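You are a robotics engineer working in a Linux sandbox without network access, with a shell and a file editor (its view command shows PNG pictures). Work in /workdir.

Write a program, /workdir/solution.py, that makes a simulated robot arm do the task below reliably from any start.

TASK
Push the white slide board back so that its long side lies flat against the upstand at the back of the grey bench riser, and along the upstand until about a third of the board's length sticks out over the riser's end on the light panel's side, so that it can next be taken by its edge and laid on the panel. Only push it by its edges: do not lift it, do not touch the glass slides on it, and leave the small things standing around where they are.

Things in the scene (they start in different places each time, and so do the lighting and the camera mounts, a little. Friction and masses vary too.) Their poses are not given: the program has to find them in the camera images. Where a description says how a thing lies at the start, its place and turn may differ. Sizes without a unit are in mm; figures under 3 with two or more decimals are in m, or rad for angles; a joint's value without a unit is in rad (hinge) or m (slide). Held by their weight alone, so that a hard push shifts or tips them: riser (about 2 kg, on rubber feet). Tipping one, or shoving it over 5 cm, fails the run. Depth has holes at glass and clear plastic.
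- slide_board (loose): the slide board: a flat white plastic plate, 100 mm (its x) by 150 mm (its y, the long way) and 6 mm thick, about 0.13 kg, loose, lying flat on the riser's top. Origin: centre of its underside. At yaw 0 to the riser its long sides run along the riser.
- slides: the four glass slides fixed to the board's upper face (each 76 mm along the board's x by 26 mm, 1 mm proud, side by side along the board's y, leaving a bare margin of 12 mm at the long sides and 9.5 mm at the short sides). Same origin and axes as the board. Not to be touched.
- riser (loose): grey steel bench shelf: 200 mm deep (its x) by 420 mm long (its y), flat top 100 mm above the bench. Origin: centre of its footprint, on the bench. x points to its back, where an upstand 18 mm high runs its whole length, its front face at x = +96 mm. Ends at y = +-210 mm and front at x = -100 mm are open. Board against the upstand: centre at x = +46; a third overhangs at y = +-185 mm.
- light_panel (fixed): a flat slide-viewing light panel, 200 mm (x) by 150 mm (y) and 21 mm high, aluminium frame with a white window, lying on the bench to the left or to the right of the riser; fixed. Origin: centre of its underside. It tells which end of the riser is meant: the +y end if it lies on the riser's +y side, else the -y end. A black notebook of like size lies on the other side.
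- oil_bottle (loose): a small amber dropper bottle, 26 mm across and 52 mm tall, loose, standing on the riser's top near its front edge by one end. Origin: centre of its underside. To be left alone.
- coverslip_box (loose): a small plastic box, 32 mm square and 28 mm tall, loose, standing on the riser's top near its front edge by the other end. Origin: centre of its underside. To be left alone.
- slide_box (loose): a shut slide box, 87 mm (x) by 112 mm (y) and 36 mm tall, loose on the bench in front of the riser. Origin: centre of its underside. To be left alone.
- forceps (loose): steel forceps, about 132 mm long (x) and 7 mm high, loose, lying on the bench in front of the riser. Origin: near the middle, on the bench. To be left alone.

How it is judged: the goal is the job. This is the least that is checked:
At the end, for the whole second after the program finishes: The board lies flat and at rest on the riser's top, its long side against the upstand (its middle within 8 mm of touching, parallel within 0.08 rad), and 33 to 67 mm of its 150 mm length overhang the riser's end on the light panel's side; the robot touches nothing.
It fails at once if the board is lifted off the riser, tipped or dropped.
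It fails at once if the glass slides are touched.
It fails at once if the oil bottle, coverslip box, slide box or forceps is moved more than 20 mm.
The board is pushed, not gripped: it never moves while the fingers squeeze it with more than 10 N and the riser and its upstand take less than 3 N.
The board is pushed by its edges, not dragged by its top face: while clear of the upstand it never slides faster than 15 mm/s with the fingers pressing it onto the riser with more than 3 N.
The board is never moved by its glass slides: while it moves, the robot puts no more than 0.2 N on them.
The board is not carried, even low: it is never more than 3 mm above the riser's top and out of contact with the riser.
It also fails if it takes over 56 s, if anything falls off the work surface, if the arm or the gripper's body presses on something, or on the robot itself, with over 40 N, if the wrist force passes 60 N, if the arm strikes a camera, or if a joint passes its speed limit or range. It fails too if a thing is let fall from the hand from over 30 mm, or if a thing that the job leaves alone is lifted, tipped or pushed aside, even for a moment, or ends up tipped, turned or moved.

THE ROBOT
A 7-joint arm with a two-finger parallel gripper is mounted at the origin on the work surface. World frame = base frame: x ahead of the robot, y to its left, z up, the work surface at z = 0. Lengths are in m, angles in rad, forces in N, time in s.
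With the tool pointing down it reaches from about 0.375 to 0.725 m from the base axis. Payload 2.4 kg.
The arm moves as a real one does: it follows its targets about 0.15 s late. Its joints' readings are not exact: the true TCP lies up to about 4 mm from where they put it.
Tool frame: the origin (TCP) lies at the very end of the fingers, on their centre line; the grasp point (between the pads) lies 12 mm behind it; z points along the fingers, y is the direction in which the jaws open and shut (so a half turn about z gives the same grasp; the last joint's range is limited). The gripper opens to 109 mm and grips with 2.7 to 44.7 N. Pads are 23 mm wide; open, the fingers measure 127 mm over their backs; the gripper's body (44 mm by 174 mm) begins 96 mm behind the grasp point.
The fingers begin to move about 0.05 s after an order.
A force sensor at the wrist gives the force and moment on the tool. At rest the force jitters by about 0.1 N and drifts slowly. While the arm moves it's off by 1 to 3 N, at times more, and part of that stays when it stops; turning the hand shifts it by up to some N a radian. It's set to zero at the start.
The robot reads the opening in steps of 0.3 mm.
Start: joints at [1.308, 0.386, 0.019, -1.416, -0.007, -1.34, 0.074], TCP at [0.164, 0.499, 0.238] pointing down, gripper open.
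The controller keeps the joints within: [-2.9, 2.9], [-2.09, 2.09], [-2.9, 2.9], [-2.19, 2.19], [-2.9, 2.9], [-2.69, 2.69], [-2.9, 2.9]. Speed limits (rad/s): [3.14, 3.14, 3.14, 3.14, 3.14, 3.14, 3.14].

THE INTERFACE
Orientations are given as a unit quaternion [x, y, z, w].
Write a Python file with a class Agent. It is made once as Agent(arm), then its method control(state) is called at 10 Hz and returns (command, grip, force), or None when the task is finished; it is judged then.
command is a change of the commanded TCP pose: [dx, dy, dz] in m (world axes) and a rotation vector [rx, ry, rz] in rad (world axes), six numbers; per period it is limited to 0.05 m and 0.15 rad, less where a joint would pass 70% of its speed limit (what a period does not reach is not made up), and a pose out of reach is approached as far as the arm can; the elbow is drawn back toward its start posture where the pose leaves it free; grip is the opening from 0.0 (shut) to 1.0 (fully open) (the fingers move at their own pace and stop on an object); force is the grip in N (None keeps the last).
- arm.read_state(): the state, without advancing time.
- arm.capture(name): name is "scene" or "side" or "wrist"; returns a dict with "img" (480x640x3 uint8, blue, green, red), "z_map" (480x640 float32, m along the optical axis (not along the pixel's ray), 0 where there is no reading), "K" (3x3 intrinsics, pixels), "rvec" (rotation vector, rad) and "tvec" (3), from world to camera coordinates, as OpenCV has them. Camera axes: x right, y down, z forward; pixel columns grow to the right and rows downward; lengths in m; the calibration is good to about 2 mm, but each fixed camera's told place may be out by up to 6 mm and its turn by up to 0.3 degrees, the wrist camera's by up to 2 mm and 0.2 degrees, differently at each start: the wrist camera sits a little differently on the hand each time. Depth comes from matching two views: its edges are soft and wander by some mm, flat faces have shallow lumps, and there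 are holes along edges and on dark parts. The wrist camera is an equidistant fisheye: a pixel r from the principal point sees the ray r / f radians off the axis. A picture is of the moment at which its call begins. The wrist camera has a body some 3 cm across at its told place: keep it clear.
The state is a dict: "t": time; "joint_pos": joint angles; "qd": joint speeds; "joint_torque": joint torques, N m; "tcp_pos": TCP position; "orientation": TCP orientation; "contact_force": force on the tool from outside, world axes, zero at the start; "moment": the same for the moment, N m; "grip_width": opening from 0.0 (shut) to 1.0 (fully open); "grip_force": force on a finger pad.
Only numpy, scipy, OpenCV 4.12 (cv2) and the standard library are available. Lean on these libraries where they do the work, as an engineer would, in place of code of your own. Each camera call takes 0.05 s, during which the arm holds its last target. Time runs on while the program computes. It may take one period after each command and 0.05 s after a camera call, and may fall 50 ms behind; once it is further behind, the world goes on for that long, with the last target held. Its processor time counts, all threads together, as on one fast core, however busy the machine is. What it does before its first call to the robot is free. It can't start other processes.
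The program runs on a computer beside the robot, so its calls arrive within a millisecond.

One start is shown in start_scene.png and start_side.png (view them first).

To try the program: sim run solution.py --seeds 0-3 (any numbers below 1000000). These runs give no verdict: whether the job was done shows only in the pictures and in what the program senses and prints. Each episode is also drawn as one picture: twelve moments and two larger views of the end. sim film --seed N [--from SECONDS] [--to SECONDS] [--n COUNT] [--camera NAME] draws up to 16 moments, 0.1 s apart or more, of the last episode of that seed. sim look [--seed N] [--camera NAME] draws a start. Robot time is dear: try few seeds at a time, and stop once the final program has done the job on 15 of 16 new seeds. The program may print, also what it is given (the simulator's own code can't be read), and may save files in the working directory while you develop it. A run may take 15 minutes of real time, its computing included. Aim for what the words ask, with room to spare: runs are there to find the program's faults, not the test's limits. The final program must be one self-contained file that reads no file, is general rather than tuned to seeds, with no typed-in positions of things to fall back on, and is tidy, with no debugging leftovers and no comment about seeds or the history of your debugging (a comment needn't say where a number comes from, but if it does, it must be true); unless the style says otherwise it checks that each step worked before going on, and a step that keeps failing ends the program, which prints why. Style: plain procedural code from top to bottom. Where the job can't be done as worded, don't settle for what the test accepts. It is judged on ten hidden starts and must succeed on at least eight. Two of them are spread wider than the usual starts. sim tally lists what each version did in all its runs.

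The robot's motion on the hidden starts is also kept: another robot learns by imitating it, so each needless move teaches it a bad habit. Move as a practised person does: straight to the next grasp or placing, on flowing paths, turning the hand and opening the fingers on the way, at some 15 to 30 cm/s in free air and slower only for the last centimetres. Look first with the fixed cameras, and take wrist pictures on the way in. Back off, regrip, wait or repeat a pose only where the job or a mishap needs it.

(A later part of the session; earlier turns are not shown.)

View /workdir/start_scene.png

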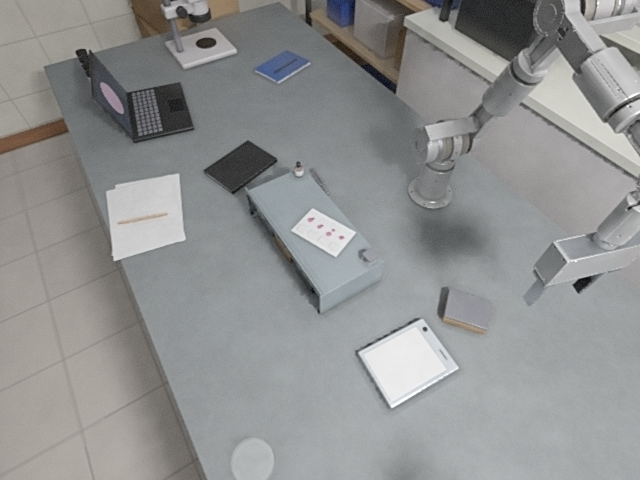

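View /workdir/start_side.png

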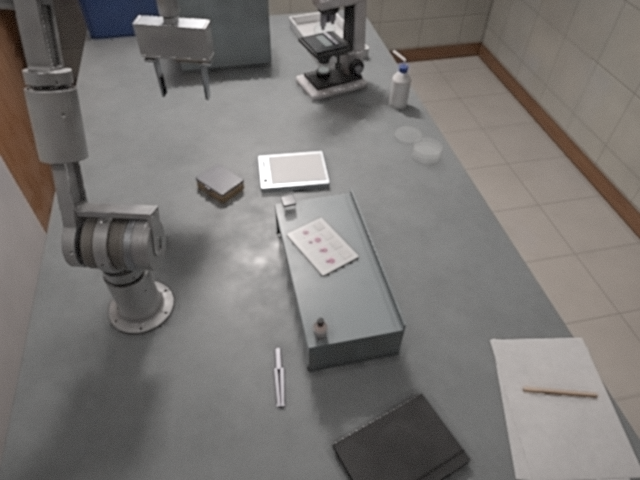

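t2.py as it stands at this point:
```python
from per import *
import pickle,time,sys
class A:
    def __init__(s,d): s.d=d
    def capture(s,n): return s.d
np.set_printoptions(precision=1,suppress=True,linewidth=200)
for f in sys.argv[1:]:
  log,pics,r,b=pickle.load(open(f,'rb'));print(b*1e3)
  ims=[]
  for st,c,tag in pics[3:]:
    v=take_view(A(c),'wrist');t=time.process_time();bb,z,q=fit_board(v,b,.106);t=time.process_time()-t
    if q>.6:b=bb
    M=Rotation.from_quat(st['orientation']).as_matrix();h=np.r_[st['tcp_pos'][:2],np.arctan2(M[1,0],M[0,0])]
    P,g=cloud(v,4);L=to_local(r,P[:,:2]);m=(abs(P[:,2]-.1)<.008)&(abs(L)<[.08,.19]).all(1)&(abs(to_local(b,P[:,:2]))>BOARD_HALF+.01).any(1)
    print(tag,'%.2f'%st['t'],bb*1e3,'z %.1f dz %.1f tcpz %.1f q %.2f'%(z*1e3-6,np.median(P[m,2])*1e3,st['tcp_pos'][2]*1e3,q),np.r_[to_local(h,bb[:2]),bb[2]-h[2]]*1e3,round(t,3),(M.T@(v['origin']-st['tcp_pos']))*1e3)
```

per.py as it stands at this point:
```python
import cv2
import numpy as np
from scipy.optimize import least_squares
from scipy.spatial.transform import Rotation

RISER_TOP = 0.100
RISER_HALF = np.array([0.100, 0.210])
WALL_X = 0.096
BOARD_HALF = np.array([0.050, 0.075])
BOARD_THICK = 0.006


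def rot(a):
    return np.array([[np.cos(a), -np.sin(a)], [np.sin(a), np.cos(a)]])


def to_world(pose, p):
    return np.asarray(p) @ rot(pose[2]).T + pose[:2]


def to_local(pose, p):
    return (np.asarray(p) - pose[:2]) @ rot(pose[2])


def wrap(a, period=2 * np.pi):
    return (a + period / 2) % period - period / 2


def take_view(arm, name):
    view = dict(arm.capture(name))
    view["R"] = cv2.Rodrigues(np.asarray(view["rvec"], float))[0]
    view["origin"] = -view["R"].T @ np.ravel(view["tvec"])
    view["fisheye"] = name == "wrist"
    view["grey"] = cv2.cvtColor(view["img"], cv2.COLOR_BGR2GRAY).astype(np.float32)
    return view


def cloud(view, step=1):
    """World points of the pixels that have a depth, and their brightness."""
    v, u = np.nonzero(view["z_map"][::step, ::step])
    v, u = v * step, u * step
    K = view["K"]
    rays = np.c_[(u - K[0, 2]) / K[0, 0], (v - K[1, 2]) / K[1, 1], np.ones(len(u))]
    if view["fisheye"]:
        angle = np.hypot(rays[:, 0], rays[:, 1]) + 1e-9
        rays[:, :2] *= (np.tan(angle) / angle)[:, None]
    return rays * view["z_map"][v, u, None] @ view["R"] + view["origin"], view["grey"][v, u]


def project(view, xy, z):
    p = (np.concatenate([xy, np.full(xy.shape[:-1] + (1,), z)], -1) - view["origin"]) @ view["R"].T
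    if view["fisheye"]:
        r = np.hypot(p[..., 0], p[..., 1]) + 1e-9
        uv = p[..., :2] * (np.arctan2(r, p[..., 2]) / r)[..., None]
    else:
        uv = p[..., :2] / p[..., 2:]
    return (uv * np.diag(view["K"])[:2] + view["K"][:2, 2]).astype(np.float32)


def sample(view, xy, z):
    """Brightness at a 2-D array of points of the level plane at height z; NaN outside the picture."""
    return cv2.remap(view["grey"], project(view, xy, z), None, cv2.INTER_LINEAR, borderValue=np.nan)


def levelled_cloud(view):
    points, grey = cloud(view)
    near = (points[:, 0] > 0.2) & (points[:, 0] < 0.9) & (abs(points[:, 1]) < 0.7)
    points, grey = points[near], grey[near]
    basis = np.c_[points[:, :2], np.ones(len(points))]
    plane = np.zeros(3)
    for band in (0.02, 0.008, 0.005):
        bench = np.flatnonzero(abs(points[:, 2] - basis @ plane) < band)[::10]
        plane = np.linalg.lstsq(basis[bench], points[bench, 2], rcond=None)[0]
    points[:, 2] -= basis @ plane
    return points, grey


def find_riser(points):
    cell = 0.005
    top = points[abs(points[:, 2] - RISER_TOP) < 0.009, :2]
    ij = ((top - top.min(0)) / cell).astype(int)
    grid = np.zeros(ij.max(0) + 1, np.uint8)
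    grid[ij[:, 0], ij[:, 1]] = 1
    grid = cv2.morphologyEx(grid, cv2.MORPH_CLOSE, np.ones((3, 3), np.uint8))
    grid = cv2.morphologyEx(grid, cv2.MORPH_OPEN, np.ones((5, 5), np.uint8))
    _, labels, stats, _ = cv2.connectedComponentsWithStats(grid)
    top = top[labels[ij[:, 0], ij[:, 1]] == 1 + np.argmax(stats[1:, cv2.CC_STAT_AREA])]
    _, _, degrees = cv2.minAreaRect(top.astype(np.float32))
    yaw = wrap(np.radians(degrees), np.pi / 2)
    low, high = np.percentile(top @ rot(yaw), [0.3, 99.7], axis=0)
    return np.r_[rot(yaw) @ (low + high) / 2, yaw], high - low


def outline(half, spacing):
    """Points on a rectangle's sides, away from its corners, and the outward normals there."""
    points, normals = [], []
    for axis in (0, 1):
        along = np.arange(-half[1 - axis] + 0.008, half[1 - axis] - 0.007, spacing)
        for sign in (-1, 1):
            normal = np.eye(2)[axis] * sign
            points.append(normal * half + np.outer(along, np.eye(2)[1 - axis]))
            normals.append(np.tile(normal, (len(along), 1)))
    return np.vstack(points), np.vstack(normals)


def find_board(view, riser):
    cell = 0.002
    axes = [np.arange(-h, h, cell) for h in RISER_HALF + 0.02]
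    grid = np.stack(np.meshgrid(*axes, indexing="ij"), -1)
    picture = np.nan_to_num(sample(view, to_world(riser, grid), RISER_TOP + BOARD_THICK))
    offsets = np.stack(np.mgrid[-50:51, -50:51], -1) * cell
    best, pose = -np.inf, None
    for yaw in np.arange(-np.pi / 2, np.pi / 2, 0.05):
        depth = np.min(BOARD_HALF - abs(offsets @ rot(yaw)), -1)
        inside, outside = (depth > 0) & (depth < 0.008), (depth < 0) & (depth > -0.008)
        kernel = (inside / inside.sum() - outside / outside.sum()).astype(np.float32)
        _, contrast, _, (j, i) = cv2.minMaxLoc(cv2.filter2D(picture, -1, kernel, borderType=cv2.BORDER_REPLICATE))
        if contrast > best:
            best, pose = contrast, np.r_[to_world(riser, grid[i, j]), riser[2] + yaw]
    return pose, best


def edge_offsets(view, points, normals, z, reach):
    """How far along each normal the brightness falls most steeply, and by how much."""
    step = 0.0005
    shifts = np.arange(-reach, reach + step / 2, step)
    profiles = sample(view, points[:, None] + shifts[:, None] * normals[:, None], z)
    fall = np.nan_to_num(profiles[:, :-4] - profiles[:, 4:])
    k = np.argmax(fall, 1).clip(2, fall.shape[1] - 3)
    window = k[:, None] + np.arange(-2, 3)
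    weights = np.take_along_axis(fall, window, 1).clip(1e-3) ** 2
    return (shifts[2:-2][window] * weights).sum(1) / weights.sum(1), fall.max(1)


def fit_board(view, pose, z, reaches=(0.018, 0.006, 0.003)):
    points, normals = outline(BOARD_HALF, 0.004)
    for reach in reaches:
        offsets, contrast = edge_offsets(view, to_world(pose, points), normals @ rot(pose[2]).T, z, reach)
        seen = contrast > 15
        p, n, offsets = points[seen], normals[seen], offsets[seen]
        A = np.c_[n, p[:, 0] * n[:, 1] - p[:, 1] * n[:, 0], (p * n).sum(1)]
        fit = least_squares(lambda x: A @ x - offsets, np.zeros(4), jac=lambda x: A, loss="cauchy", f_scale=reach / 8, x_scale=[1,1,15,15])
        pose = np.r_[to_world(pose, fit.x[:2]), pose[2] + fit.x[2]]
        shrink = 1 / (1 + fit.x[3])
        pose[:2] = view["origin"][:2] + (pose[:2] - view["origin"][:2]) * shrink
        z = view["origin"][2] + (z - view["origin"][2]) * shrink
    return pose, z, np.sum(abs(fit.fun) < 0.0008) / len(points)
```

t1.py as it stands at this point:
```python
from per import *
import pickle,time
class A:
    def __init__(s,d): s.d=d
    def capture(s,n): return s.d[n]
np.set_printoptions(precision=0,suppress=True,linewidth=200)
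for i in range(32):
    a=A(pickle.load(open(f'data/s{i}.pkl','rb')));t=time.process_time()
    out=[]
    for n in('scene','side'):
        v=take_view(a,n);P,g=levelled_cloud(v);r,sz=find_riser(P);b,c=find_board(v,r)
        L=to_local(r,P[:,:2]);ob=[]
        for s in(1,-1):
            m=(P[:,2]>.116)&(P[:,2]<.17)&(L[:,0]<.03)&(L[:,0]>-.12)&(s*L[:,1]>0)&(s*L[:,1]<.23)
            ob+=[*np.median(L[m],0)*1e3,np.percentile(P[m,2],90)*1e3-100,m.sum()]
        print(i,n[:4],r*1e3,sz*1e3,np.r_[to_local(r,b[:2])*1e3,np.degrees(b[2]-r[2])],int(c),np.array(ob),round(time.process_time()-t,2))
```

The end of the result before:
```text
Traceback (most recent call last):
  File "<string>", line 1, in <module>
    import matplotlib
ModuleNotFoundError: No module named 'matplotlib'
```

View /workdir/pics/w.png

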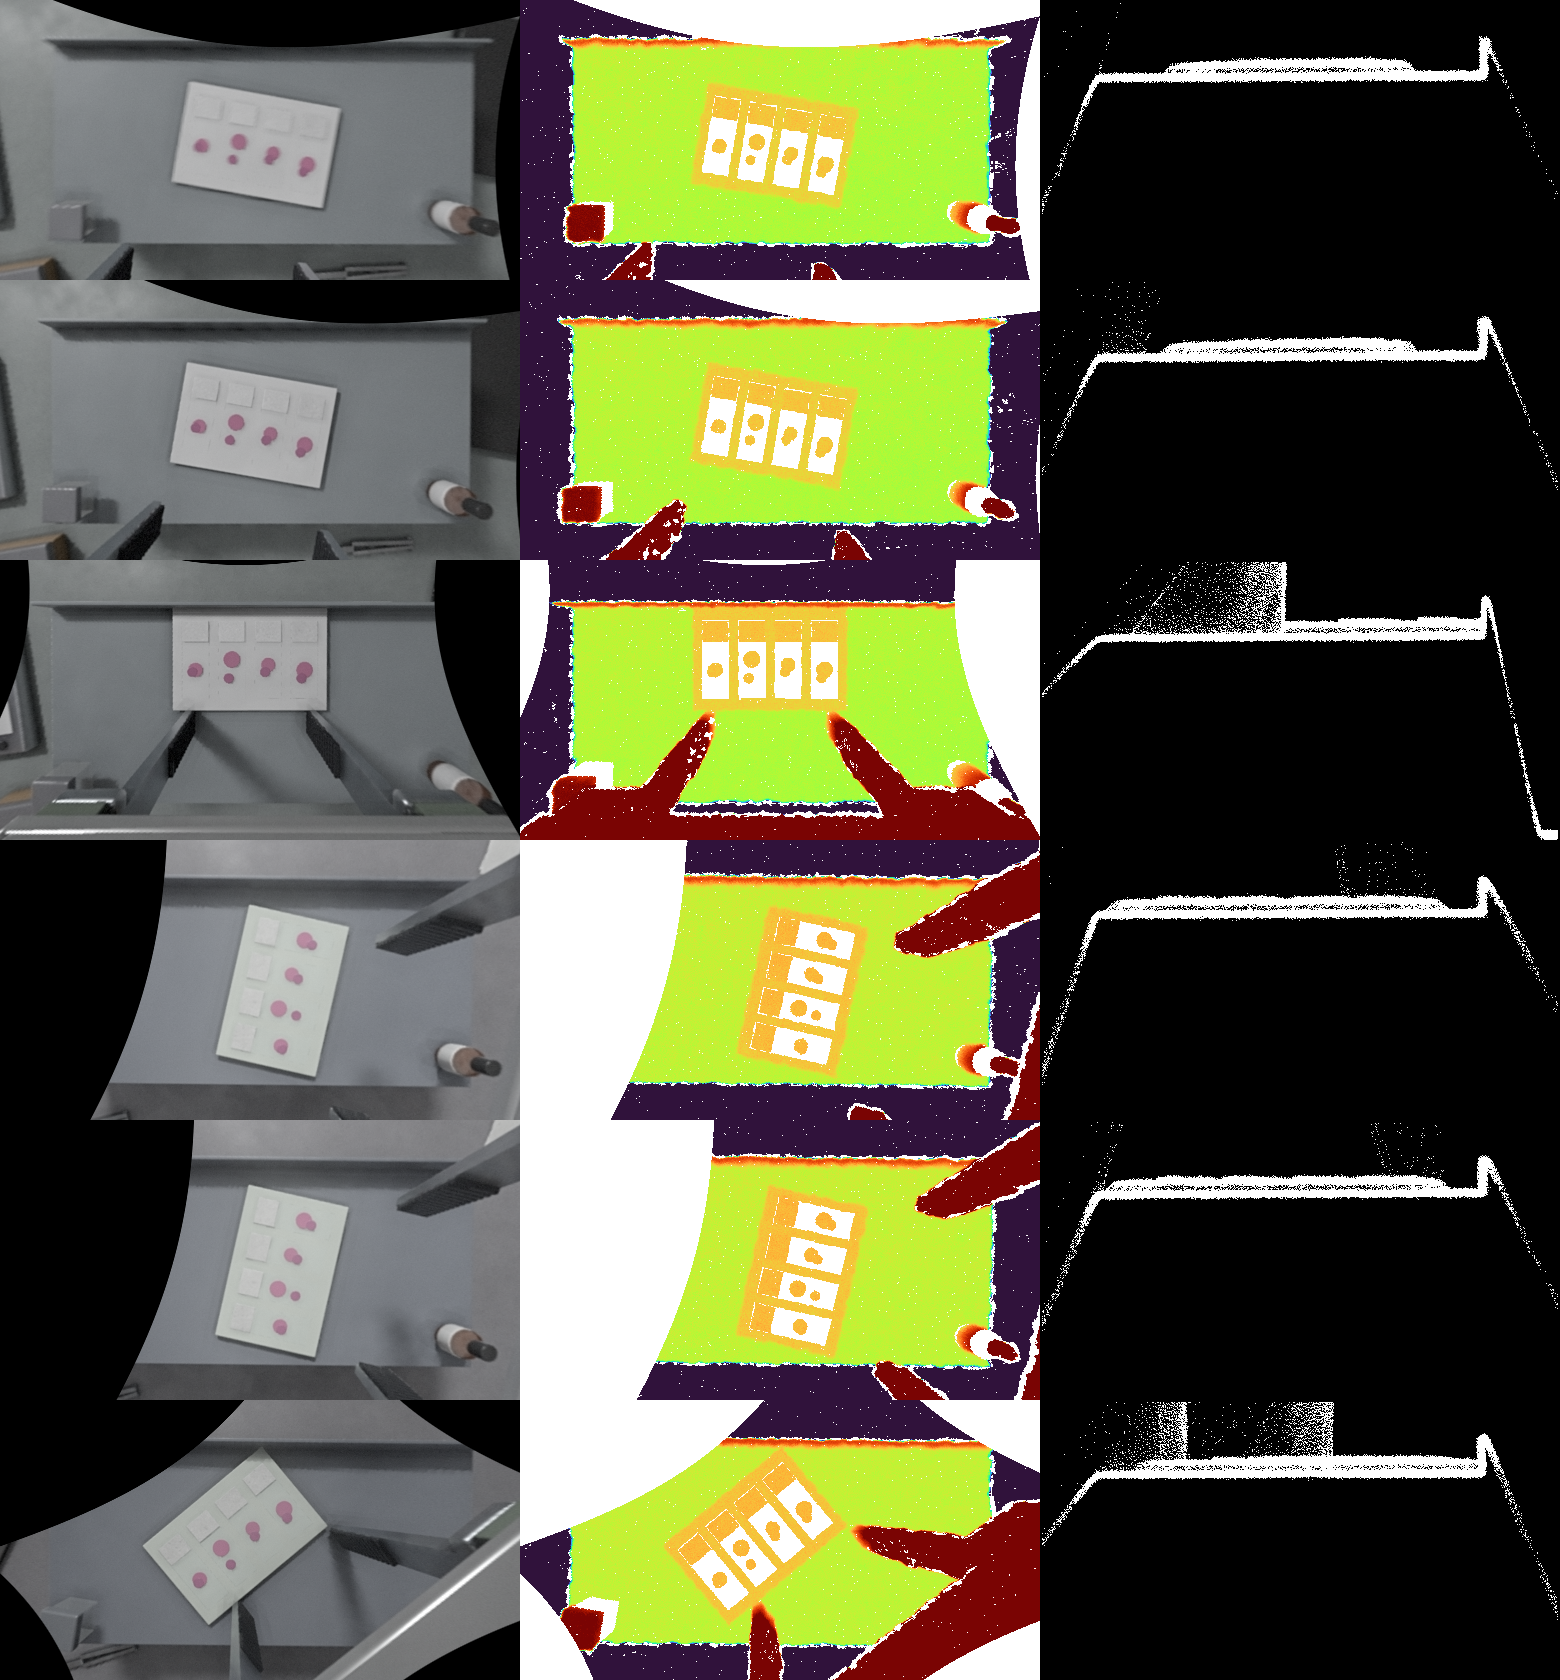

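```bash
cd /workdir; cat > solution.py <<'E'
"""Push the slide board against the riser's upstand, then along it until a third overhangs.

The fixed cameras find the riser, the board, the small things and the light panel. The spread
fingers then push a long edge, steering the board square on its way to the upstand, and the shut
fingers push the trailing short edge. The wrist camera follows the board throughout.

A pose is [x, y, yaw]; the hand's has its height added: [x, y, yaw, z].
"""
from types import SimpleNamespace

import cv2
import numpy as np
from scipy.optimize import least_squares
from scipy.spatial.transform import Rotation

PERIOD = 0.1

# The things.
RISER_HEIGHT = 0.100
RISER_HALF = np.array([0.100, 0.210])
WALL_X = 0.096                           # the upstand's front face, in the riser's frame
RIDGE_X = 0.0975                         # where depth pictures show its top
BOARD_HALF = np.array([0.050, 0.075])
BOARD_THICK = 0.006
BOARD_FRICTION_RADIUS = 0.050            # friction torque over friction force
SEATED_X = WALL_X - BOARD_HALF[0]
OVERHANG = 0.050
BOTTLE_RADIUS = 0.013
BOX_RADIUS = 0.023                       # over its corners

# The hand.
FINGER_HALF = np.array([0.0115, 0.0045])
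FULL_OPENING = 0.109
GRIP_FORCE = 5.0
HOVER = 0.002                            # fingertips above the riser while pushing
STANDOFF = 0.008                         # from the board's edge when the fingers come down
HIGH, LOW = 0.085, 0.022                 # travel heights: over the small things, over the board

# Pushing.
TURN_SPEED, BACK_SPEED, ALONG_SPEED, CREEP_SPEED = 0.035, 0.06, 0.09, 0.010
DRIFT = 0.35                             # off the edge's normal in a tight turn, rad
WALL_MARGIN = 0.003
TOUCH_FORCE, SEAT_FORCE, JAM_FORCE = 1.5, 2.0, 8.0
MAX_PUSHES = 6
LAST_START = 44.0                        # no push is begun after this time


class Failure(Exception):
    """The job cannot go on; the message says why."""


# ---------------------------------------------------------------- plane geometry

def rot(angle):
    return np.array([[np.cos(angle), -np.sin(angle)], [np.sin(angle), np.cos(angle)]])


def to_world(pose, points):
    return np.asarray(points) @ rot(pose[2]).T + pose[:2]


def to_local(pose, points):
    return (np.asarray(points) - pose[:2]) @ rot(pose[2])


def compose(frame, pose):
    return np.r_[to_world(frame, pose[:2]), frame[2] + pose[2]]


def wrap(angle, period):
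    return (angle + period / 2) % period - period / 2


def relative(frame, board):
    """The board's pose in a frame, taking the one of its two like turns that is nearer zero."""
    return np.r_[to_local(frame, board[:2]), wrap(board[2] - frame[2], np.pi)]


def reach_back(yaw):
    """How far the board extends from its centre toward the upstand at this turn."""
    return BOARD_HALF @ np.abs([np.cos(yaw), np.sin(yaw)])


def ease(u):
    u = np.clip(u, 0.0, 1.0)
    return u * u * (3 - 2 * u)


# ---------------------------------------------------------------- pictures

def take_view(arm, name):
    view = dict(arm.capture(name))
    view["R"] = cv2.Rodrigues(np.asarray(view["rvec"], float))[0]
    view["origin"] = -view["R"].T @ np.ravel(view["tvec"])
    view["fisheye"] = name == "wrist"
    view["grey"] = cv2.cvtColor(view["img"], cv2.COLOR_BGR2GRAY).astype(np.float32)
    return view


def cloud(view, step):
    """World points of the pixels that have a depth, and their brightness."""
    v, u = np.multiply(np.nonzero(view["z_map"][::step, ::step]), step)
    K = view["K"]
    rays = np.c_[(u - K[0, 2]) / K[0, 0], (v - K[1, 2]) / K[1, 1], np.ones(len(u))]
    if view["fisheye"]:
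        angle = np.hypot(rays[:, 0], rays[:, 1]) + 1e-9
        rays[:, :2] *= (np.tan(angle) / angle)[:, None]
    return rays * view["z_map"][v, u, None] @ view["R"] + view["origin"], view["grey"][v, u]


def brightness(view, xy, z):
    """The picture sampled at a 2-D array of points at height z; NaN outside it."""
    p = (np.dstack([xy, np.full(xy.shape[:2], z)]) - view["origin"]) @ view["R"].T
    if view["fisheye"]:
        r = np.hypot(p[..., 0], p[..., 1]) + 1e-9
        uv = p[..., :2] * (np.arctan2(r, p[..., 2]) / r)[..., None]
    else:
        uv = p[..., :2] / p[..., 2:]
    pixels = (uv * np.diag(view["K"])[:2] + view["K"][:2, 2]).astype(np.float32)
    return cv2.remap(view["grey"], pixels, None, cv2.INTER_LINEAR, borderValue=np.nan)


# ---------------------------------------------------------------- finding things

def levelled_cloud(view):
    """A fixed camera's points in front of the robot, with heights taken from the bench it sees."""
    points, grey = cloud(view, 1)
    near = (points[:, 0] > 0.2) & (points[:, 0] < 0.9) & (abs(points[:, 1]) < 0.75)
    points, grey = points[near], grey[near]
    basis = np.c_[points[:, :2], np.ones(len(points))]
    plane = np.zeros(3)
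    for band in (0.02, 0.008, 0.005):
        bench = abs(points[::20, 2] - basis[::20] @ plane) < band
        plane = np.linalg.lstsq(basis[::20][bench], points[::20, 2][bench], rcond=None)[0]
    points[:, 2] -= basis @ plane
    return points, grey


def find_riser(points):
    """Pose of the largest flat patch at the riser's height, or None if it is not of its size."""
    top = points[abs(points[:, 2] - RISER_HEIGHT) < 0.009, :2]
    if len(top) < 1000:
        return None
    i, j = ((top - top.min(0)) / 0.005).astype(int).T
    grid = np.zeros((i.max() + 1, j.max() + 1), np.uint8)
    grid[i, j] = 1
    grid = cv2.morphologyEx(grid, cv2.MORPH_CLOSE, np.ones((3, 3), np.uint8))
    grid = cv2.morphologyEx(grid, cv2.MORPH_OPEN, np.ones((5, 5), np.uint8))
    count, labels, stats, _ = cv2.connectedComponentsWithStats(grid)
    if count < 2:
        return None
    top = top[labels[i, j] == 1 + np.argmax(stats[1:, cv2.CC_STAT_AREA])]
    yaw = wrap(np.radians(cv2.minAreaRect(top.astype(np.float32))[2]), np.pi / 2)
    low, high = np.percentile(top @ rot(yaw), [0.3, 99.7], axis=0)
    if np.any(abs(high - low - 2 * RISER_HALF) > 0.035):
        return None
    return np.r_[rot(yaw) @ (low + high) / 2, yaw]


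def find_board(views, riser, z):
    """Rough pose of the bright rectangle on the riser, by trying every place and turn."""
    cell = 0.003
    axes = [np.arange(-half, half, cell) for half in RISER_HALF + 0.03]
    grid = to_world(riser, np.stack(np.meshgrid(*axes, indexing="ij"), -1))
    picture = np.nan_to_num(np.fmin.reduce([brightness(view, grid, z) for view in views]))
    offsets = np.stack(np.mgrid[-34:35, -34:35], -1) * cell
    best, pose = 0.0, None
    for yaw in np.arange(-np.pi / 2, np.pi / 2, 0.06):
        inward = np.min(BOARD_HALF - abs(offsets @ rot(yaw)), -1)
        inside, outside = (inward > 0) & (inward < 0.012), (inward < 0) & (inward > -0.012)
        kernel = (inside / inside.sum() - outside / outside.sum()).astype(np.float32)
        response = cv2.filter2D(picture, -1, kernel, borderType=cv2.BORDER_REPLICATE)
        _, contrast, _, (j, i) = cv2.minMaxLoc(response[15:-15, 15:-15])
        if contrast > best:
            best, pose = contrast, np.r_[grid[i + 15, j + 15], riser[2] + yaw]
    return pose if best > 12 else None


def board_outline():
    """Points along the board's four edges and the outward normals there."""
    points, normals = [], []
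    for normal in np.array([[1, 0], [-1, 0], [0, 1], [0, -1]]):
        along = abs(normal[::-1])
        end = BOARD_HALF @ along - 0.007
        points.append(normal * BOARD_HALF + np.outer(np.arange(-end, end, 0.004), along))
        normals.append(np.tile(normal, (len(points[-1]), 1)))
    return np.vstack(points), np.vstack(normals)


def edge_offsets(view, points, normals, z, reach):
    """How far along each normal the brightness falls most steeply, and by how much."""
    shifts = np.arange(-reach, reach + 1e-6, 0.0005)
    profiles = brightness(view, points[:, None] + shifts[:, None] * normals[:, None], z)
    fall = np.nan_to_num(profiles[:, :-4] - profiles[:, 4:])
    window = np.argmax(fall, 1).clip(2, fall.shape[1] - 3)[:, None] + np.arange(-2, 3)
    weights = np.take_along_axis(fall, window, 1).clip(1e-3) ** 2
    return np.average(shifts[2:-2][window], 1, weights), fall.max(1)


def fit_board(view, pose, riser, z):
    """The board's pose fitted to its edges in a wrist picture, or None if too few of them show."""
    points, normals = board_outline()
    clear = to_local(riser, to_world(pose, points))[:, 0] < WALL_X - 0.010
    points, normals = points[clear], normals[clear]
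    for reach in (0.018, 0.007, 0.003):
        offsets, contrast = edge_offsets(view, to_world(pose, points), normals @ rot(pose[2]).T, z, reach)
        seen = contrast > 12
        if seen.sum() < 30:
            return None
        p, n, offsets = points[seen], normals[seen], offsets[seen]
        A = np.c_[n, p[:, 0] * n[:, 1] - p[:, 1] * n[:, 0]]
        fit = least_squares(lambda x: A @ x - offsets, np.zeros(3), lambda x: A,
                            loss="cauchy", f_scale=reach / 6, x_scale=[1, 1, 15])
        pose = compose(pose, fit.x)
    on_long, on_short = abs(n[abs(fit.fun) < 0.0015]).sum(0)
    return pose if on_long >= 20 and on_short >= 14 and on_long + on_short > 0.5 * len(points) else None


def fit_upstand(riser, local, height):
    """The riser's pose corrected across and in turn by the upstand's ridge, if enough of it shows."""
    x, y = local[(abs(local[:, 0] - RIDGE_X) < 0.02) & (abs(local[:, 1]) < 0.2) & (abs(height - 0.017) < 0.004)].T
    if len(y) < 100 or np.std(y) < 0.05:
        return riser
    A = np.c_[np.ones(len(y)), -y]
    start = np.linalg.lstsq(A, x - RIDGE_X, rcond=None)[0]
    shift, turn = least_squares(lambda p: A @ p - x + RIDGE_X, start, lambda p: A, loss="cauchy", f_scale=0.002).x
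    return compose(riser, [shift, 0.0, turn])


def fit_end(view, riser, z, side, local, height):
    """How far the riser's end on this side lies beyond its supposed place, or None if it is unseen."""
    end = RISER_HALF[1]
    beyond = side * local[:, 1] - end
    eye = to_local(riser, view["origin"][:2])
    drop = view["origin"][2] - z
    crossing = eye + (local - eye) * (drop / (drop - height).clip(1e-3))[:, None]
    crossing_beyond = side * crossing[:, 1] - end
    near = abs(crossing_beyond) < 0.03
    top = near & (abs(height) < 0.002)
    past = near & (height < -0.010)
    found = []
    for x in np.arange(-0.09, 0.08, 0.01):
        strip = abs(crossing[:, 0] - x) < 0.005
        if (top & strip).sum() > 5 and (past & strip).sum() > 5:
            last, first = beyond[top & strip].max(), crossing_beyond[past & strip].min()
            if abs(first - last) < 0.008:
                found.append((last + first) / 2)
    return np.median(found) if len(found) >= 4 else None


def find_small_thing(local, height, side, top_band):
    """[x, y, radius] of what stands on the riser's front by one end, or None."""
    there = ((abs(local[:, 0] + 0.055) < 0.06) & (abs(side * local[:, 1] - 0.165) < 0.06)
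             & (height > 0.016) & (height < 0.058))
    if there.sum() < 15:
        return None
    tallest = np.percentile(height[there], 90)
    centre = np.median(local[there & (height > tallest - top_band)], 0)
    return np.r_[centre, BOTTLE_RADIUS if tallest > 0.037 else BOX_RADIUS]


def find_panel_side(clouds, riser):
    """+1 or -1: the end of the riser beyond which the low flat thing is white rather than black."""
    shade = {}
    for side in (1, -1):
        shades = []
        for points, grey in clouds:
            x, y = to_local(riser, points[:, :2]).T
            flat = (abs(x) < 0.22) & (abs(side * y - 0.43) < 0.2) & (abs(points[:, 2] - 0.018) < 0.008)
            if flat.sum() > 500:
                shades.append(np.median(grey[flat]) / np.median(grey[abs(points[:, 2]) < 0.005]))
        shade[side] = min(shades, default=1.0)
    if abs(shade[1] - shade[-1]) < 0.2:
        raise Failure("the light panel cannot be told from the notebook")
    return max(shade, key=shade.get)


def survey(arm):
    """The scene as the two fixed cameras see it."""
    views = [take_view(arm, name) for name in ("scene", "side")]
    clouds = [levelled_cloud(view) for view in views]
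    sightings = [(points, find_riser(points)) for points, _ in clouds]
    sightings = [(points, riser) for points, riser in sightings if riser is not None]
    if not sightings:
        raise Failure("the riser is not found")
    riser = np.mean([riser for _, riser in sightings], 0)
    board = find_board(views, riser, RISER_HEIGHT + BOARD_THICK)
    if board is None:
        raise Failure("the board is not found on the riser")
    local = np.vstack([to_local(pose, points[:, :2]) for points, pose in sightings])
    height = np.concatenate([points[:, 2] for points, _ in sightings]) - RISER_HEIGHT
    things = {side: find_small_thing(local, height, side, 0.015) for side in (1, -1)}
    return SimpleNamespace(riser=riser, board=board, things=things, side=find_panel_side(clouds, riser),
                           top=RISER_HEIGHT, felt=None, tracked=False)


def look(robot, scene, guess=None):
    """Update the scene from a wrist picture. Returns the board's pose in the hand's frame, or None."""
    hand = hand_pose(robot.arm.read_state())
    view = take_view(robot.arm, "wrist")
    points, _ = cloud(view, 2)
    local = to_local(scene.riser, points[:, :2])
    on_riser = np.all(abs(local) < RISER_HALF + 0.05, 1) & (points[:, 2] < RISER_HEIGHT + 0.065)
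    bare = (np.all(abs(local) < RISER_HALF - 0.02, 1) & (abs(points[:, 2] - scene.top) < 0.012)
            & np.any(abs(to_local(scene.board, points[:, :2])) > BOARD_HALF + 0.02, 1)
            & (np.linalg.norm(points[:, :2] - hand[:2], axis=1) < 0.15))
    if bare.sum() < 500:
        return None
    scene.top = np.median(points[bare, 2])
    height = points[:, 2] - scene.top
    scene.riser = fit_upstand(scene.riser, local[on_riser], height[on_riser])

    local = to_local(scene.riser, points[:, :2])
    for side in (scene.side, -scene.side):
        beyond = fit_end(view, scene.riser, scene.top, side, local, height)
        if beyond is not None:
            scene.riser = compose(scene.riser, [0.0, side * beyond, 0.0])
            break

    if hand[3] > scene.top + 0.065:
        local = to_local(scene.riser, points[on_riser, :2])
        for side, known in scene.things.items():
            thing = find_small_thing(local, height[on_riser], side, 0.005)
            if thing is not None and (known is None or np.linalg.norm(thing - known) < 0.015):
                scene.things[side] = thing

    guess = scene.board if guess is None else compose(hand, guess)
    board = fit_board(view, guess, scene.riser, scene.top + BOARD_THICK)
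    if board is None:
        return None
    scene.board, scene.tracked = board, True
    return relative(hand, board)


# ---------------------------------------------------------------- planning the push to the upstand

def advance(board, lever, length):
    """The board's next pose in the riser's frame, pushed by a long edge and steered square.

    The finger nearer the riser's front does the turning; its lever sets how tight the turn can
    be. The back corner is kept just clear of the upstand, so that the board cannot wedge.
    """
    x, y, yaw = board
    tightest = 0.8 * (lever * np.cos(DRIFT) + BOARD_HALF[0] * np.sin(DRIFT)) / BOARD_FRICTION_RADIUS ** 2
    curvature = min(tightest, abs(yaw) / max(SEATED_X - x - 0.012, length))
    heading = yaw + np.sign(yaw) * DRIFT * curvature / tightest
    yaw -= np.sign(yaw) * min(abs(yaw), curvature * length)
    limit = WALL_X - WALL_MARGIN - reach_back(yaw)
    return np.array([min(x + length * np.cos(heading), max(limit, x - 0.3 * length)),
                     y + length * np.sin(heading), yaw])


def arrived(board):
    return abs(board[2]) < 1e-3 and board[0] > SEATED_X - WALL_MARGIN - 1e-4


def carried(path, offset):
    """Where a point fixed to the board goes along a path of poses."""
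    cos, sin = np.cos(path[:, 2]), np.sin(path[:, 2])
    return path + np.c_[cos * offset[0] - sin * offset[1], sin * offset[0] + cos * offset[1], 0 * cos]


def clearance(path, half, things):
    """Least distance between the small things and a rectangle moved along a path of poses."""
    least = np.inf
    cos, sin = np.cos(path[:, 2]), np.sin(path[:, 2])
    for thing in things:
        dx, dy = (thing[:2] - path[:, :2]).T
        outside = (abs(np.c_[cos * dx + sin * dy, cos * dy - sin * dx]) - half).clip(0)
        least = min(least, np.linalg.norm(outside, axis=1).min() - thing[2])
    return least


def plan_push(scene, near_yaw=None):
    """Choose the long edge to push and the two fingers' places on it, clear of everything else."""
    board = relative(scene.riser, scene.board)
    things = [thing for thing in scene.things.values() if thing is not None]
    if near_yaw is None:
        yaws = [yaw for yaw in board[2] + np.array([-np.pi, 0, np.pi]) if abs(yaw) < 2.1]
    else:
        yaws = [near_yaw + wrap(board[2] - near_yaw, np.pi)]
    behind = -BOARD_HALF[0] - FINGER_HALF[0]
    plans = []
    for yaw in yaws:
        front = 1 if yaw >= 0 else -1
        for lever in (0.055, 0.045, 0.035, 0.025, 0.015):
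            path = [np.r_[board[:2], yaw]]
            while not arrived(path[-1]):
                path.append(advance(path[-1], lever, 0.005))
            path = np.array(path)
            hand_path = np.vstack([carried(path[:1], [-STANDOFF, 0]), path])
            board_room = clearance(path, BOARD_HALF, things)
            left_over = RISER_HALF[1] + OVERHANG - BOARD_HALF[1] - scene.side * path[-1, 1]
            travel = 0.005 * len(path) + abs(left_over) + 10 * max(-left_over, 0)
            for other in (0.055, 0.040, 0.025):
                places = np.array([front * lever, -front * other])
                rooms = [board_room]
                for place in places:
                    finger = carried(hand_path, [behind, place])
                    rooms += [clearance(finger, FINGER_HALF, things), WALL_X - finger[:, 0].max() - 0.008,
                              RISER_HALF[1] - abs(finger[-1, 1])]
                cost = travel - 0.5 * (lever + other) + 1500 * np.sum((0.016 - np.array(rooms)).clip(0) ** 2)
                plans.append(SimpleNamespace(cost=cost, room=min(rooms), yaw=yaw, lever=lever, places=places))
    return min(plans, key=lambda plan: plan.cost)


# ---------------------------------------------------------------- moving

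def hand_pose(state):
    axis = Rotation.from_quat(state["orientation"]).apply([1, 0, 0])
    x, y, z = state["tcp_pos"]
    return np.array([x, y, np.arctan2(axis[1], axis[0]), z])


def command(robot, pose):
    """Spend one period moving the target to this pose, with the tool pointing down."""
    turn = Rotation.from_euler("xz", [np.pi, pose[2]])
    change = np.r_[(pose - robot.pose)[[0, 1, 3]], (turn * robot.turn.inv()).as_rotvec()]
    robot.pose, robot.turn = np.array(pose), turn
    robot.state = yield change, robot.grip, GRIP_FORCE


def shifted(pose, xy, dz=0.0):
    return pose + np.r_[xy, 0.0, dz]


def force(robot):
    return np.array(robot.state["contact_force"])


def push_height(scene):
    """TCP height for pushing: from the wrist camera's depth, corrected by touch once that is known."""
    return scene.top + (scene.felt or 0.0) + HOVER


def bring_down(robot, scene, aim, height, replan=None):
    """Rise if need be, swing over to the pose that aim() gives and come down there, in one motion."""
    start = robot.pose
    cruise = scene.top + height
    rise_time = 0.3 + 4 * (cruise - start[3]) if cruise > start[3] + 0.005 else 0.0
    move_time = max(0.5 + np.linalg.norm(aim()[:2] - start[:2]) / 0.27, 1.15 * abs(aim()[2] - start[2]))
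    drop_time = 0.35 + 6 * height
    move_start = 0.7 * rise_time
    drop_start = move_start + move_time - 0.45 * drop_time
    t, step = 0.0, 0
    while t < drop_start + drop_time:
        if t > drop_start - 0.6 and step % 2 == 0 and t < drop_start + 0.7 * drop_time:
            look(robot, scene)
            if replan and t < drop_start + 0.1:
                replan()
        ready = scene.tracked and abs(robot.state["grip_width"] - robot.grip) < 0.1
        if ready or t < drop_start + 0.2 * drop_time:
            t += PERIOD
        elif step > (drop_start + 2.0) / PERIOD:
            raise Failure("the fingers do not take their opening" if scene.tracked
                          else "the wrist camera does not find the board")
        step += 1
        goal = aim()
        u = ease((t - move_start) / move_time)
        radius = (1 - u) * np.linalg.norm(start[:2]) + u * np.linalg.norm(goal[:2])
        bearing = (1 - u) * np.arctan2(start[1], start[0]) + u * np.arctan2(goal[1], goal[0])
        z = start[3] + (cruise - start[3]) * (ease(t / rise_time) if rise_time else u)
        z += (push_height(scene) - cruise) * ease((t - drop_start) / drop_time)
        yield from command(robot, np.r_[rot(bearing) @ [radius, 0], (1 - u) * start[2] + u * goal[2], z])


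def settle_height(robot, scene, may_touch):
    """End the descent just above the riser, the first time by touching it. False if something is in the way."""
    rest = force(robot)[2]
    feel = may_touch and scene.felt is None
    for _ in range(20):
        above = robot.state["tcp_pos"][2] - scene.top
        if force(robot)[2] - rest > TOUCH_FORCE:
            if above > 0.004:
                return False
            scene.felt = above
            break
        if above < (-0.004 if feel else (scene.felt or 0.0) + HOVER + 0.002):
            break
        yield from command(robot, shifted(robot.pose, [0, 0], -0.0007 * feel))
    else:
        return False
    while robot.pose[3] < push_height(scene) - 0.001 or force(robot)[2] - rest > TOUCH_FORCE + 2:
        if robot.pose[3] > push_height(scene) + 0.004:
            return False
        yield from command(robot, np.r_[robot.pose[:3], max(push_height(scene), robot.pose[3] + 0.0003)])
    return True


def back_off(robot, away):
    """Take the fingers off the board's edge, starting to rise."""
    here = np.r_[hand_pose(robot.state)[:2], robot.pose[2:]]
    for part in (0.6, 1.0):
        yield from command(robot, shifted(here, 0.005 * part * away, 0.002 * part ** 2))


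def lift(robot, scene):
    """Raise the hand clear of everything on the riser."""
    start = robot.pose
    for u in ease(np.arange(1, 8) / 7):
        yield from command(robot, shifted(start, [0, 0], u * max(scene.top + 0.07 - start[3], 0)))


# ---------------------------------------------------------------- the two pushes

def push_back(robot, scene):
    """Push a long edge with both fingers until the board is seated. Returns what went wrong, if anything."""
    plan = plan_push(scene)
    held = np.array([BOARD_HALF[0] + FINGER_HALF[0], 0.0, 0.0])

    def replan():
        nonlocal plan
        plan = plan_push(scene, plan.yaw)

    def aim():
        robot.grip = min((np.ptp(plan.places) - 2 * FINGER_HALF[1]) / FULL_OPENING, 1.0)
        yaw = scene.riser[2] + plan.yaw
        board = np.r_[scene.board[:2], yaw + wrap(scene.board[2] - yaw, np.pi)]
        return compose(board, [-held[0] - STANDOFF, plan.places.mean(), 0.0])

    if plan.room < -0.008:
        raise Failure("the board cannot be pushed without touching the small things")
    yield from bring_down(robot, scene, aim, HIGH, replan)
    held[1] = -plan.places.mean()
    tips = to_local(scene.riser, to_world(robot.pose, np.c_[[0, 0], plan.places + held[1]]))
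    if not (yield from settle_height(robot, scene, tips[:, 0].max() > -RISER_HALF[0])):
        return "the fingers did not come down to the riser"

    forward = rot(robot.pose[2])[:, 0]
    for part in (0.25, 0.35, 0.4):
        yield from command(robot, np.r_[robot.pose[:2] + part * STANDOFF * forward, robot.pose[2], push_height(scene)])

    rest, speed = force(robot), TURN_SPEED
    for step in range(100):
        if step % 3 == 2:
            seen = look(robot, scene, held)
            if seen is not None:
                if seen[0] < held[0] - 0.005 or abs(seen[1]) + np.ptp(plan.places) / 2 > BOARD_HALF[1]:
                    return "a finger slipped off the board's edge"
                held[1] = seen[1]
        if np.linalg.norm(force(robot) - rest) > JAM_FORCE:
            return "the board jammed on its way to the upstand"
        board = compose(robot.pose, held)
        board = np.r_[to_local(scene.riser, board[:2]), board[2] - scene.riser[2]]
        if abs(board[2]) < 0.01 and board[0] > SEATED_X - WALL_MARGIN - 0.001:
            break
        fastest = TURN_SPEED if abs(board[2]) > 0.4 else BACK_SPEED
        speed = min(speed + 0.01, fastest, CREEP_SPEED + 2.5 * max(SEATED_X - WALL_MARGIN - board[0], 0))
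        board = compose(scene.riser, advance(board, plan.lever, speed * PERIOD))
        yield from command(robot, np.r_[compose(board, -held), push_height(scene)])

    backward = rot(scene.riser[2])[:, 0]
    for _ in range(20):
        if (rest - force(robot))[:2] @ backward > SEAT_FORCE:
            return None
        yield from command(robot, shifted(robot.pose, CREEP_SPEED * PERIOD * backward))
    return "the upstand was not felt"


def push_along(robot, scene, direction, height):
    """Push a short edge with the shut fingers until a third overhangs. Returns what went wrong, if anything.

    The fingers push in front of the board's middle and edge toward the upstand as they go, which
    keeps both its ends against it.
    """
    robot.grip = 0.0
    held = np.array([0.016, direction * (BOARD_HALF[1] + 2 * FINGER_HALF[1]), 0.0])
    goal_y = scene.side * (RISER_HALF[1] + OVERHANG - BOARD_HALF[1])

    def aim():
        board = np.r_[scene.board[:2], scene.riser[2]]
        return compose(board, [-held[0], -held[1] - direction * STANDOFF, 0.0])

    yield from bring_down(robot, scene, aim, height)
    over_riser = abs(to_local(scene.riser, robot.pose[:2])[1]) < RISER_HALF[1] - 0.01
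    if not (yield from settle_height(robot, scene, over_riser)):
        return "the fingers did not come down to the riser"

    rest, speed = force(robot), 0.01
    for step in range(100):
        if step % 3 == 2 and step > 4:
            seen = look(robot, scene, held)
            if seen is not None:
                if abs(seen[1]) < BOARD_HALF[1] or abs(seen[2]) > 0.15:
                    return "the board slipped off the fingers"
                held = seen
        if np.linalg.norm(force(robot) - rest) > JAM_FORCE:
            return "the board jammed on its way along the upstand"
        hand_goal = goal_y - held[1]
        if direction * (hand_goal - to_local(scene.riser, robot.state["tcp_pos"][:2])[1]) < 0.0015:
            return None
        remaining = max(direction * (hand_goal - to_local(scene.riser, robot.pose[:2])[1]), 0.0)
        speed = min(speed + (0.01 if step < 3 else 0.02), ALONG_SPEED, np.sqrt(0.25 * remaining), remaining / PERIOD)
        stride = rot(scene.riser[2]) @ [0.02, direction] * speed * PERIOD
        yield from command(robot, np.r_[robot.pose[:2] + stride, scene.riser[2], push_height(scene)])
    return "the board did not get to the riser's end"


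# ---------------------------------------------------------------- the job

def measure(scene):
    """The board's gap to the upstand at its middle, its turn from parallel, and its overhang."""
    x, y, yaw = relative(scene.riser, scene.board)
    return SEATED_X - x, yaw, scene.side * y + BOARD_HALF[1] - RISER_HALF[1]


def do_job(robot):
    scene = survey(robot.arm)
    seated, height, trouble = False, HIGH, None
    for _ in range(MAX_PUSHES):
        if robot.state["t"] > LAST_START:
            break
        if not seated:
            trouble = yield from push_back(robot, scene)
            away = -rot(robot.pose[2])[:, 0]
        else:
            direction = scene.side * np.sign(OVERHANG - measure(scene)[2])
            trouble = yield from push_along(robot, scene, direction, height)
            away = -direction * rot(scene.riser[2])[:, 1]
        yield from back_off(robot, away)

        if trouble or look(robot, scene) is None:
            print("Taking another look:", trouble or "the board's edges did not show")
            yield from lift(robot, scene)
            if look(robot, scene) is None:
                rough = find_board([take_view(robot.arm, "wrist")], scene.riser, scene.top + BOARD_THICK)
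                scene.board = scene.board if rough is None else rough
                if look(robot, scene) is None:
                    raise Failure("the wrist camera has lost the board")

        gap, yaw, overhang = measure(scene)
        height = HIGH if seated or trouble else LOW
        seated = gap < 0.004 and abs(yaw) < 0.04
        if seated and abs(overhang - OVERHANG) < 0.008:
            yield from lift(robot, scene)
            print(f"Done: gap {gap * 1000:.1f} mm, turn {yaw:.3f} rad, overhang {overhang * 1000:.1f} mm")
            return
    yield from lift(robot, scene)
    raise Failure(f"the board is still not in place ({trouble or 'the pushes do not bring it there'})")


class Agent:
    def __init__(self, arm):
        state = arm.read_state()
        self.job = do_job(SimpleNamespace(arm=arm, state=state, pose=hand_pose(state), grip=1.0,
                                          turn=Rotation.from_quat(state["orientation"])))
        self.started = False

    def control(self, state):
        try:
            order = self.job.send(state if self.started else None)
        except StopIteration:
            return None
        except Failure as reason:
            print("Stopped:", reason)
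            return None
        self.started = True
        return order
E
cat > t1.py <<'E'
from solution import *
import solution as S
import pickle,time
class A:
    def __init__(s,d): s.d=d
    def capture(s,n): return s.d[n]
np.set_printoptions(precision=0,suppress=True,linewidth=200)
for i in range(32):
    a=A(pickle.load(open(f'data/s{i}.pkl','rb')));t=time.process_time()
    s=survey(a);t1=time.process_time();p=plan_push(s);t2=time.process_time()
    b=relative(s.riser,s.board)
    print(i,s.side,s.riser*1e3,np.r_[b[:2]*1e3,np.degrees(b[2])],s.things[1]*1e3,s.things[-1]*1e3,'yaw %.0f room %.0f'%(np.degrees(p.yaw),p.room*1e3),p.places*1e3,'%.2f %.2f'%(t1-t,t2-t1))
E
python3 t1.py
cat > t2.py <<'E'
from solution import *
import pickle,time,sys
class A:
    def capture(s,n): return s.c
    def read_state(s): return s.st
np.set_printoptions(precision=1,suppress=True,linewidth=200)
for f,sd in (('logs/e1_453.pkl',30),('logs/e1_567.pkl',1)):
  log,pics,r,b=pickle.load(open(f,'rb'));d=pickle.load(open(f'data/s{sd}.pkl','rb'))
  a=A();a.capture=lambda n:d[n];s=survey(a);a=A();print(s)
  for a.st,a.c,tag in pics[2:]:
    t=time.process_time();h=look(SimpleNamespace(arm=a),s);t=time.process_time()-t
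    print(tag,s.riser*1e3,'%.1f'%(s.top*1e3),h if h is None else h*1e3,np.array(measure(s))*1e3,s.things[1]*1e3,s.things[-1]*1e3,round(t,3))
E
python3 t2.py
```

```text
0 -1 [ 560.   70. -122.] [-10.  39.  -7.] [-70. 185.  23.] [ -80. -176.   13.] yaw -7 room 45 [-55.  55.] 0.64 0.00
1 -1 [567.  34. 110.] [ -7. -18.  78.] [-66. 173.  23.] [ -72. -183.   13.] yaw -102 room 27 [-55.  55.] 0.60 0.01
2 -1 [ 550.    4. -110.] [-10.  33. -11.] [-76. 182.  13.] [ -74. -184.   23.] yaw -11 room 60 [-55.  55.] 0.56 0.00
3 1 [491.  29.  17.] [-16.  45.  17.] [-68. 177.  23.] [ -75. -180.   13.] yaw 17 room 35 [ 55. -55.] 0.58 0.00
4 -1 [ 576.   44. -103.] [ -4. -27.  78.] [-61. 177.  13.] [ -73. -183.   23.] yaw -102 room 12 [-55.  55.] 0.57 0.01
5 1 [512. -13. -54.] [-31. -12. -11.] [-76. 184.  13.] [ -78. -181.   23.] yaw -11 room 72 [-55.  55.] 0.59 0.00
6 1 [529. -60. -27.] [11. 21. -4.] [-67. 177.  23.] [ -69. -184.   13.] yaw -4 room 61 [-55.  55.] 0.59 0.00
7 1 [504. 130. -67.] [-10.  72.  13.] [-64. 182.  13.] [ -75. -180.   23.] yaw 13 room 26 [ 55. -55.] 0.57 0.00
8 -1 [542.  97.  79.] [-22. -15.  23.] [-74. 182.  23.] [ -80. -181.   13.] yaw 23 room 66 [ 55. -55.] 0.58 0.00
9 -1 [483.  92.  62.] [ 2. 51. 10.] [-78. 178.  23.] [ -79. -180.   13.] yaw 10 room 41 [ 55. -55.] 0.57 0.00
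10 1 [493. -85. -86.] [ 8. 75.  3.] [-72. 185.  23.] [ -72. -181.   13.] yaw 3 room 23 [ 55. -55.] 0.55 0.00
11 1 [ 581.  -71. -113.] [-10.  27. -11.] [-64. 179.  23.] [ -70. -180.   13.] yaw -11 room 49 [-55.  55.] 0.54 0.00
12 -1 [525.  -2. -87.] [ 5. -9. -7.] [-66. 186.  23.] [ -70. -184.   13.] yaw -7 room 93 [-55.  55.] 0.56 0.00
13 1 [629. -11. -59.] [-16.  42. -11.] [-66. 183.  13.] [ -68. -183.   23.] yaw -11 room 46 [-55.  55.] 0.53 0.00
14 1 [493.  66.  92.] [-13. -15.  10.] [-69. 180.  23.] [ -84. -177.   13.] yaw 10 room 74 [ 55. -55.] 0.52 0.00
15 1 [ 507.  -40. -107.] [-10. -24. -90.] [-70. 186.  13.] [ -65. -178.   23.] yaw 90 room 43 [ 55. -55.] 0.54 0.01
16 1 [592. -40. -27.] [-4. 21. -1.] [-79. 183.  13.] [ -72. -184.   23.] yaw -1 room 78 [-55.  55.] 0.51 0.00
17 1 [580. -84. -35.] [-13. -15.  10.] [-68. 173.  23.] [ -70. -188.   13.] yaw 10 room 80 [ 55. -55.] 0.52 0.00
18 1 [ 638.  -67. -112.] [-13. -27.  13.] [-74. 175.  23.] [ -68. -176.   13.] yaw 13 room 56 [ 55. -55.] 0.52 0.00
19 1 [537. -45. -97.] [-10. -51.  17.] [-74. 183.  13.] [ -75. -178.   23.] yaw 17 room 24 [ 55. -55.] 0.53 0.00
20 -1 [485.   2.   6.] [-13. -63.  -1.] [-66. 180.  13.] [ -74. -183.   23.] yaw -1 room 23 [-55.  55.] 0.55 0.00
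21 -1 [498. -75. -90.] [ -1.  63. -11.] [-63. 188.  13.] [ -70. -170.   23.] yaw -11 room 36 [-55.  55.] 0.56 0.00
22 1 [ 527. -126.   44.] [ -1.  96. -80.] [-73. 182.  23.] [ -82. -178.   13.] yaw -80 room 16 [-15.  55.] 0.58 0.01
23 1 [483.  15. -91.] [ -4.  45. -83.] [-67. 182.  23.] [ -78. -186.   13.] yaw -83 room 39 [-55.  55.] 0.60 0.01
24 1 [477. -77.   6.] [ 14.   0. -21.] [-69. 186.  23.] [ -77. -174.   13.] yaw -21 room 82 [-55.  55.] 0.60 0.00
25 -1 [477. -43. -24.] [-10. -63. -90.] [-75. 181.  23.] [ -66. -180.   23.] yaw 90 room 13 [ 55. -55.] 0.53 0.01
26 1 [485.   7.  52.] [  5. -45.  13.] [-70. 175.  23.] [ -76. -174.   13.] yaw 13 room 42 [ 55. -55.] 0.55 0.00
27 -1 [468. -27. -39.] [-1. 51. -1.] [-72. 184.  23.] [ -80. -174.   13.] yaw -1 room 39 [-55.  55.] 0.54 0.00
28 -1 [ 579.  152. -115.] [-22. -54.  -7.] [-68. 182.  13.] [ -65. -178.   23.] yaw -7 room 28 [-55.  55.] 0.55 0.00
29 -1 [456.  35. -55.] [ -4. -24. -83.] [-74. 178.  23.] [ -74. -167.   13.] yaw -83 room 27 [-55.  55.] 0.56 0.01
30 1 [455. -89.  30.] [ -4.   9. -11.] [-69. 183.  23.] [ -74. -175.   13.] yaw -11 room 73 [-55.  55.] 0.56 0.00
31 1 [ 600. -115.  -12.] [-22.  33.  -7.] [-66. 179.  23.] [ -67. -173.   13.] yaw -7 room 42 [-55.  55.] 0.56 0.00
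namespace(riser=array([ 0.5, -0.1,  0. ]), board=array([ 0.5, -0.1, -0.2]), things={1: array([-0.1,  0.2,  0. ]), -1: array([-0.1, -0.2,  0. ])}, side=1, top=0.1, felt=None, tracked=False)
go [454.7 -89.5  29.7] 100.0 None [  50.  -190.8 -126. ] [-69.2 183.1  23. ] [ -73.5 -175.    13. ] 0.018
go [454.8 -91.4  29.7] 101.8 [  92.6 -175.7 -359.2] [  52.3 -188.8 -124.9] [-75.5 185.9  23. ] [ -73.5 -175.    13. ] 0.034
go [448.5 -91.5  22.5] 101.8 [ 89.  -33.1 -71.9] [  45.2 -178.7 -126.7] [-68.7 180.9  23. ] [ -66.1 -172.5   13. ] 0.034
go [448.8 -91.7  21.7] 101.6 [72.5  0.1 -2.5] [  45.6 -172.8 -124.6] [-68.8 180.1  23. ] [ -65.6 -172.3   13. ] 0.033
go [448.7 -90.8  21.7] 101.5 [74.2 -0.2 -1.2] [  45.4 -170.7 -125.9] [-68.8 180.1  23. ] [ -65.6 -172.3   13. ] 0.029
up [448.7 -90.4  21.7] 101.5 [74.6  0.1 -5.3] [  45.7 -173.  -126. ] [-68.8 180.1  23. ] [ -65.6 -172.3   13. ] 0.028
push [448.7 -90.8  21.7] 101.6 [63.1  0.2 -3.1] [  45.4 -172.9 -125.6] [-68.8 180.1  23. ] [ -65.6 -172.3   13. ] 0.027
push [448.5 -91.2  21.9] 101.6 [60.8  0.3 -2.1] [  38.8  -94.4 -123.3] [-68.8 180.1  23. ] [ -65.6 -172.3   13. ] 0.031
push [448.8 -91.2  21. ] 101.6 [60.6  0.4  0.6] [  30.2   -3.3 -121.6] [-68.8 180.1  23. ] [ -65.6 -172.3   13. ] 0.03
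push [448.7 -90.8  21. ] 101.5 [60.6  0.3  0.7] [  21.1    2.6 -121.6] [-68.8 180.1  23. ] [ -65.6 -172.3   13. ] 0.032
push [448.9 -90.9  21.6] 101.5 [60.7  0.3  0.7] [  12.2    1.9 -121.6] [-68.8 180.1  23. ] [ -65.6 -172.3   13. ] 0.029
push [449.  -91.2  21.1] 101.5 [60.5  0.3  1.3] [   4.9    3.  -121.3] [-68.8 180.1  23. ] [ -65.6 -172.3   13. ] 0.028
push [449.1 -91.   20. ] 101.5 [60.8  0.3  1.3] [   1.3    4.1 -121.4] [-68.8 180.1  23. ] [ -65.6 -172.3   13. ] 0.026
push [449.1 -90.1  20.6] 101.5 [60.8  0.3  1.8] [  -1.     3.  -122.4] [-68.8 180.1  23. ] [ -65.6 -172.3   13. ] 0.027
push [449.1 -90.2  20.5] 101.5 [60.7  0.3  1.6] [  -1.     2.6 -122.2] [-68.8 180.1  23. ] [ -65.6 -172.3   13. ] 0.027
end [449.2 -90.9  20.5] 101.5 [60.7  0.4  0.8] [  -1.     1.6 -121.6] [-68.8 180.1  23. ] [ -65.6 -172.3   13. ] 0.024
end [449.2 -90.7  20.4] 101.5 [60.8  0.5  0.8] [  -1.     1.9 -121.7] [-68.8 180.1  23. ] [ -65.6 -172.3   13. ] 0.026
end [449.1 -90.9  20.6] 101.6 [66.7 -0.  -1.1] [  -0.5    1.3 -121.5] [-68.8 180.1  23. ] [ -65.6 -172.3   13. ] 0.029
end [449.4 -91.2  21. ] 101.7 [65.2  0.2 -0.9] [  -0.5    0.9 -121.4] [-68.8 180.1  23. ] [ -65.6 -172.3   13. ] 0.028
namespace(riser=array([0.6, 0. , 0.1]), board=array([0.6, 0. , 1.5]), things={1: array([-0.1,  0.2,  0. ]), -1: array([-0.1, -0.2,  0. ])}, side=-1, top=0.1, felt=None, tracked=False)
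go [567.   33.9 110.4] 100.0 None [  53.  1369.2 -117. ] [-66.4 173.5  23. ] [ -71.9 -182.8   13. ] 0.019
go [562.2  34.5 107. ] 103.1 [ -45.9 -110.7   67. ] [  51.4 1360.3 -117.6] [-68.8 177.5  23. ] [ -71.9 -182.8   13. ] 0.036
go [561.9  39.4 109.1] 103.0 [ 53.4 -17.8  39.2] [  51.1 1358.7 -112.1] [-68.8 177.5  23. ] [ -67.6 -182.5   13. ] 0.028
go [562.6  37.9 104.6] 103.0 [75.4  6.2 18.7] [  51.3 1363.  -113.5] [-68.8 177.5  23. ] [ -67.7 -182.5   13. ] 0.028
go [562.6  37.7 105.3] 103.0 [75.6  5.3 19.4] [  51.3 1362.5 -113.8] [-68.8 177.5  23. ] [ -67.7 -182.5   13. ] 0.029
up [562.3  37.6 106.5] 103.0 [75.7  4.8 21.1] [  51.  1361.3 -113.8] [-68.8 177.5  23. ] [ -67.7 -182.5   13. ] 0.029
push [562.4  37.7 105.6] 103.0 [64.7  5.2 19.9] [  51.1 1361.8 -113.9] [-68.8 177.5  23. ] [ -67.7 -182.5   13. ] 0.031
push [562.1  37.6 109.6] 103.0 [61.3  5.1 11.6] [  47.7 1275.4 -119.1] [-68.8 177.5  23. ] [ -67.7 -182.5   13. ] 0.032
push [562.1  37.6 108.2] 103.0 [61.2  5.   9.5] [  43.3 1126.4 -127. ] [-68.8 177.5  23. ] [ -67.7 -182.5   13. ] 0.033
push [562.   37.6 105.1] 103.0 [61.8  5.7 21.2] [  38.4  993.6 -134.7] [-68.8 177.5  23. ] [ -67.7 -182.5   13. ] 0.031
push [562.2  34.8 107.8] 102.9 [62.2 14.  32.3] [  37.6  850.9 -150.1] [-68.8 177.5  23. ] [ -67.7 -182.5   13. ] 0.033
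push [561.5  40.7 107.4] 102.9 [61.6 20.2 29.5] [  34.8  705.9 -157.2] [-68.8 177.5  23. ] [ -67.7 -182.5   13. ] 0.032
end [561.7  39.6 105.7] 102.8 [62.3 21.9 56. ] [  32.1  622.8 -165.6] [-68.8 177.5  23. ] [ -67.7 -182.5   13. ] 0.031
end [561.6  40.3 107.5] 102.9 [62.5 25.6 53.8] [  32.   608.7 -165.7] [-68.8 177.5  23. ] [ -67.7 -182.5   13. ] 0.029
end [561.7  39.4 107.4] 102.9 [69.1 32.9 68.7] [  32.5  606.9 -166.8] [-68.8 177.5  23. ] [ -67.7 -182.5   13. ] 0.029
end [561.7  40.4 107.5] 103.0 [66.7 32.9 66. ] [  32.6  606.2 -165.8] [-68.8 177.5  23. ] [ -67.7 -182.5   13. ] 0.028
```

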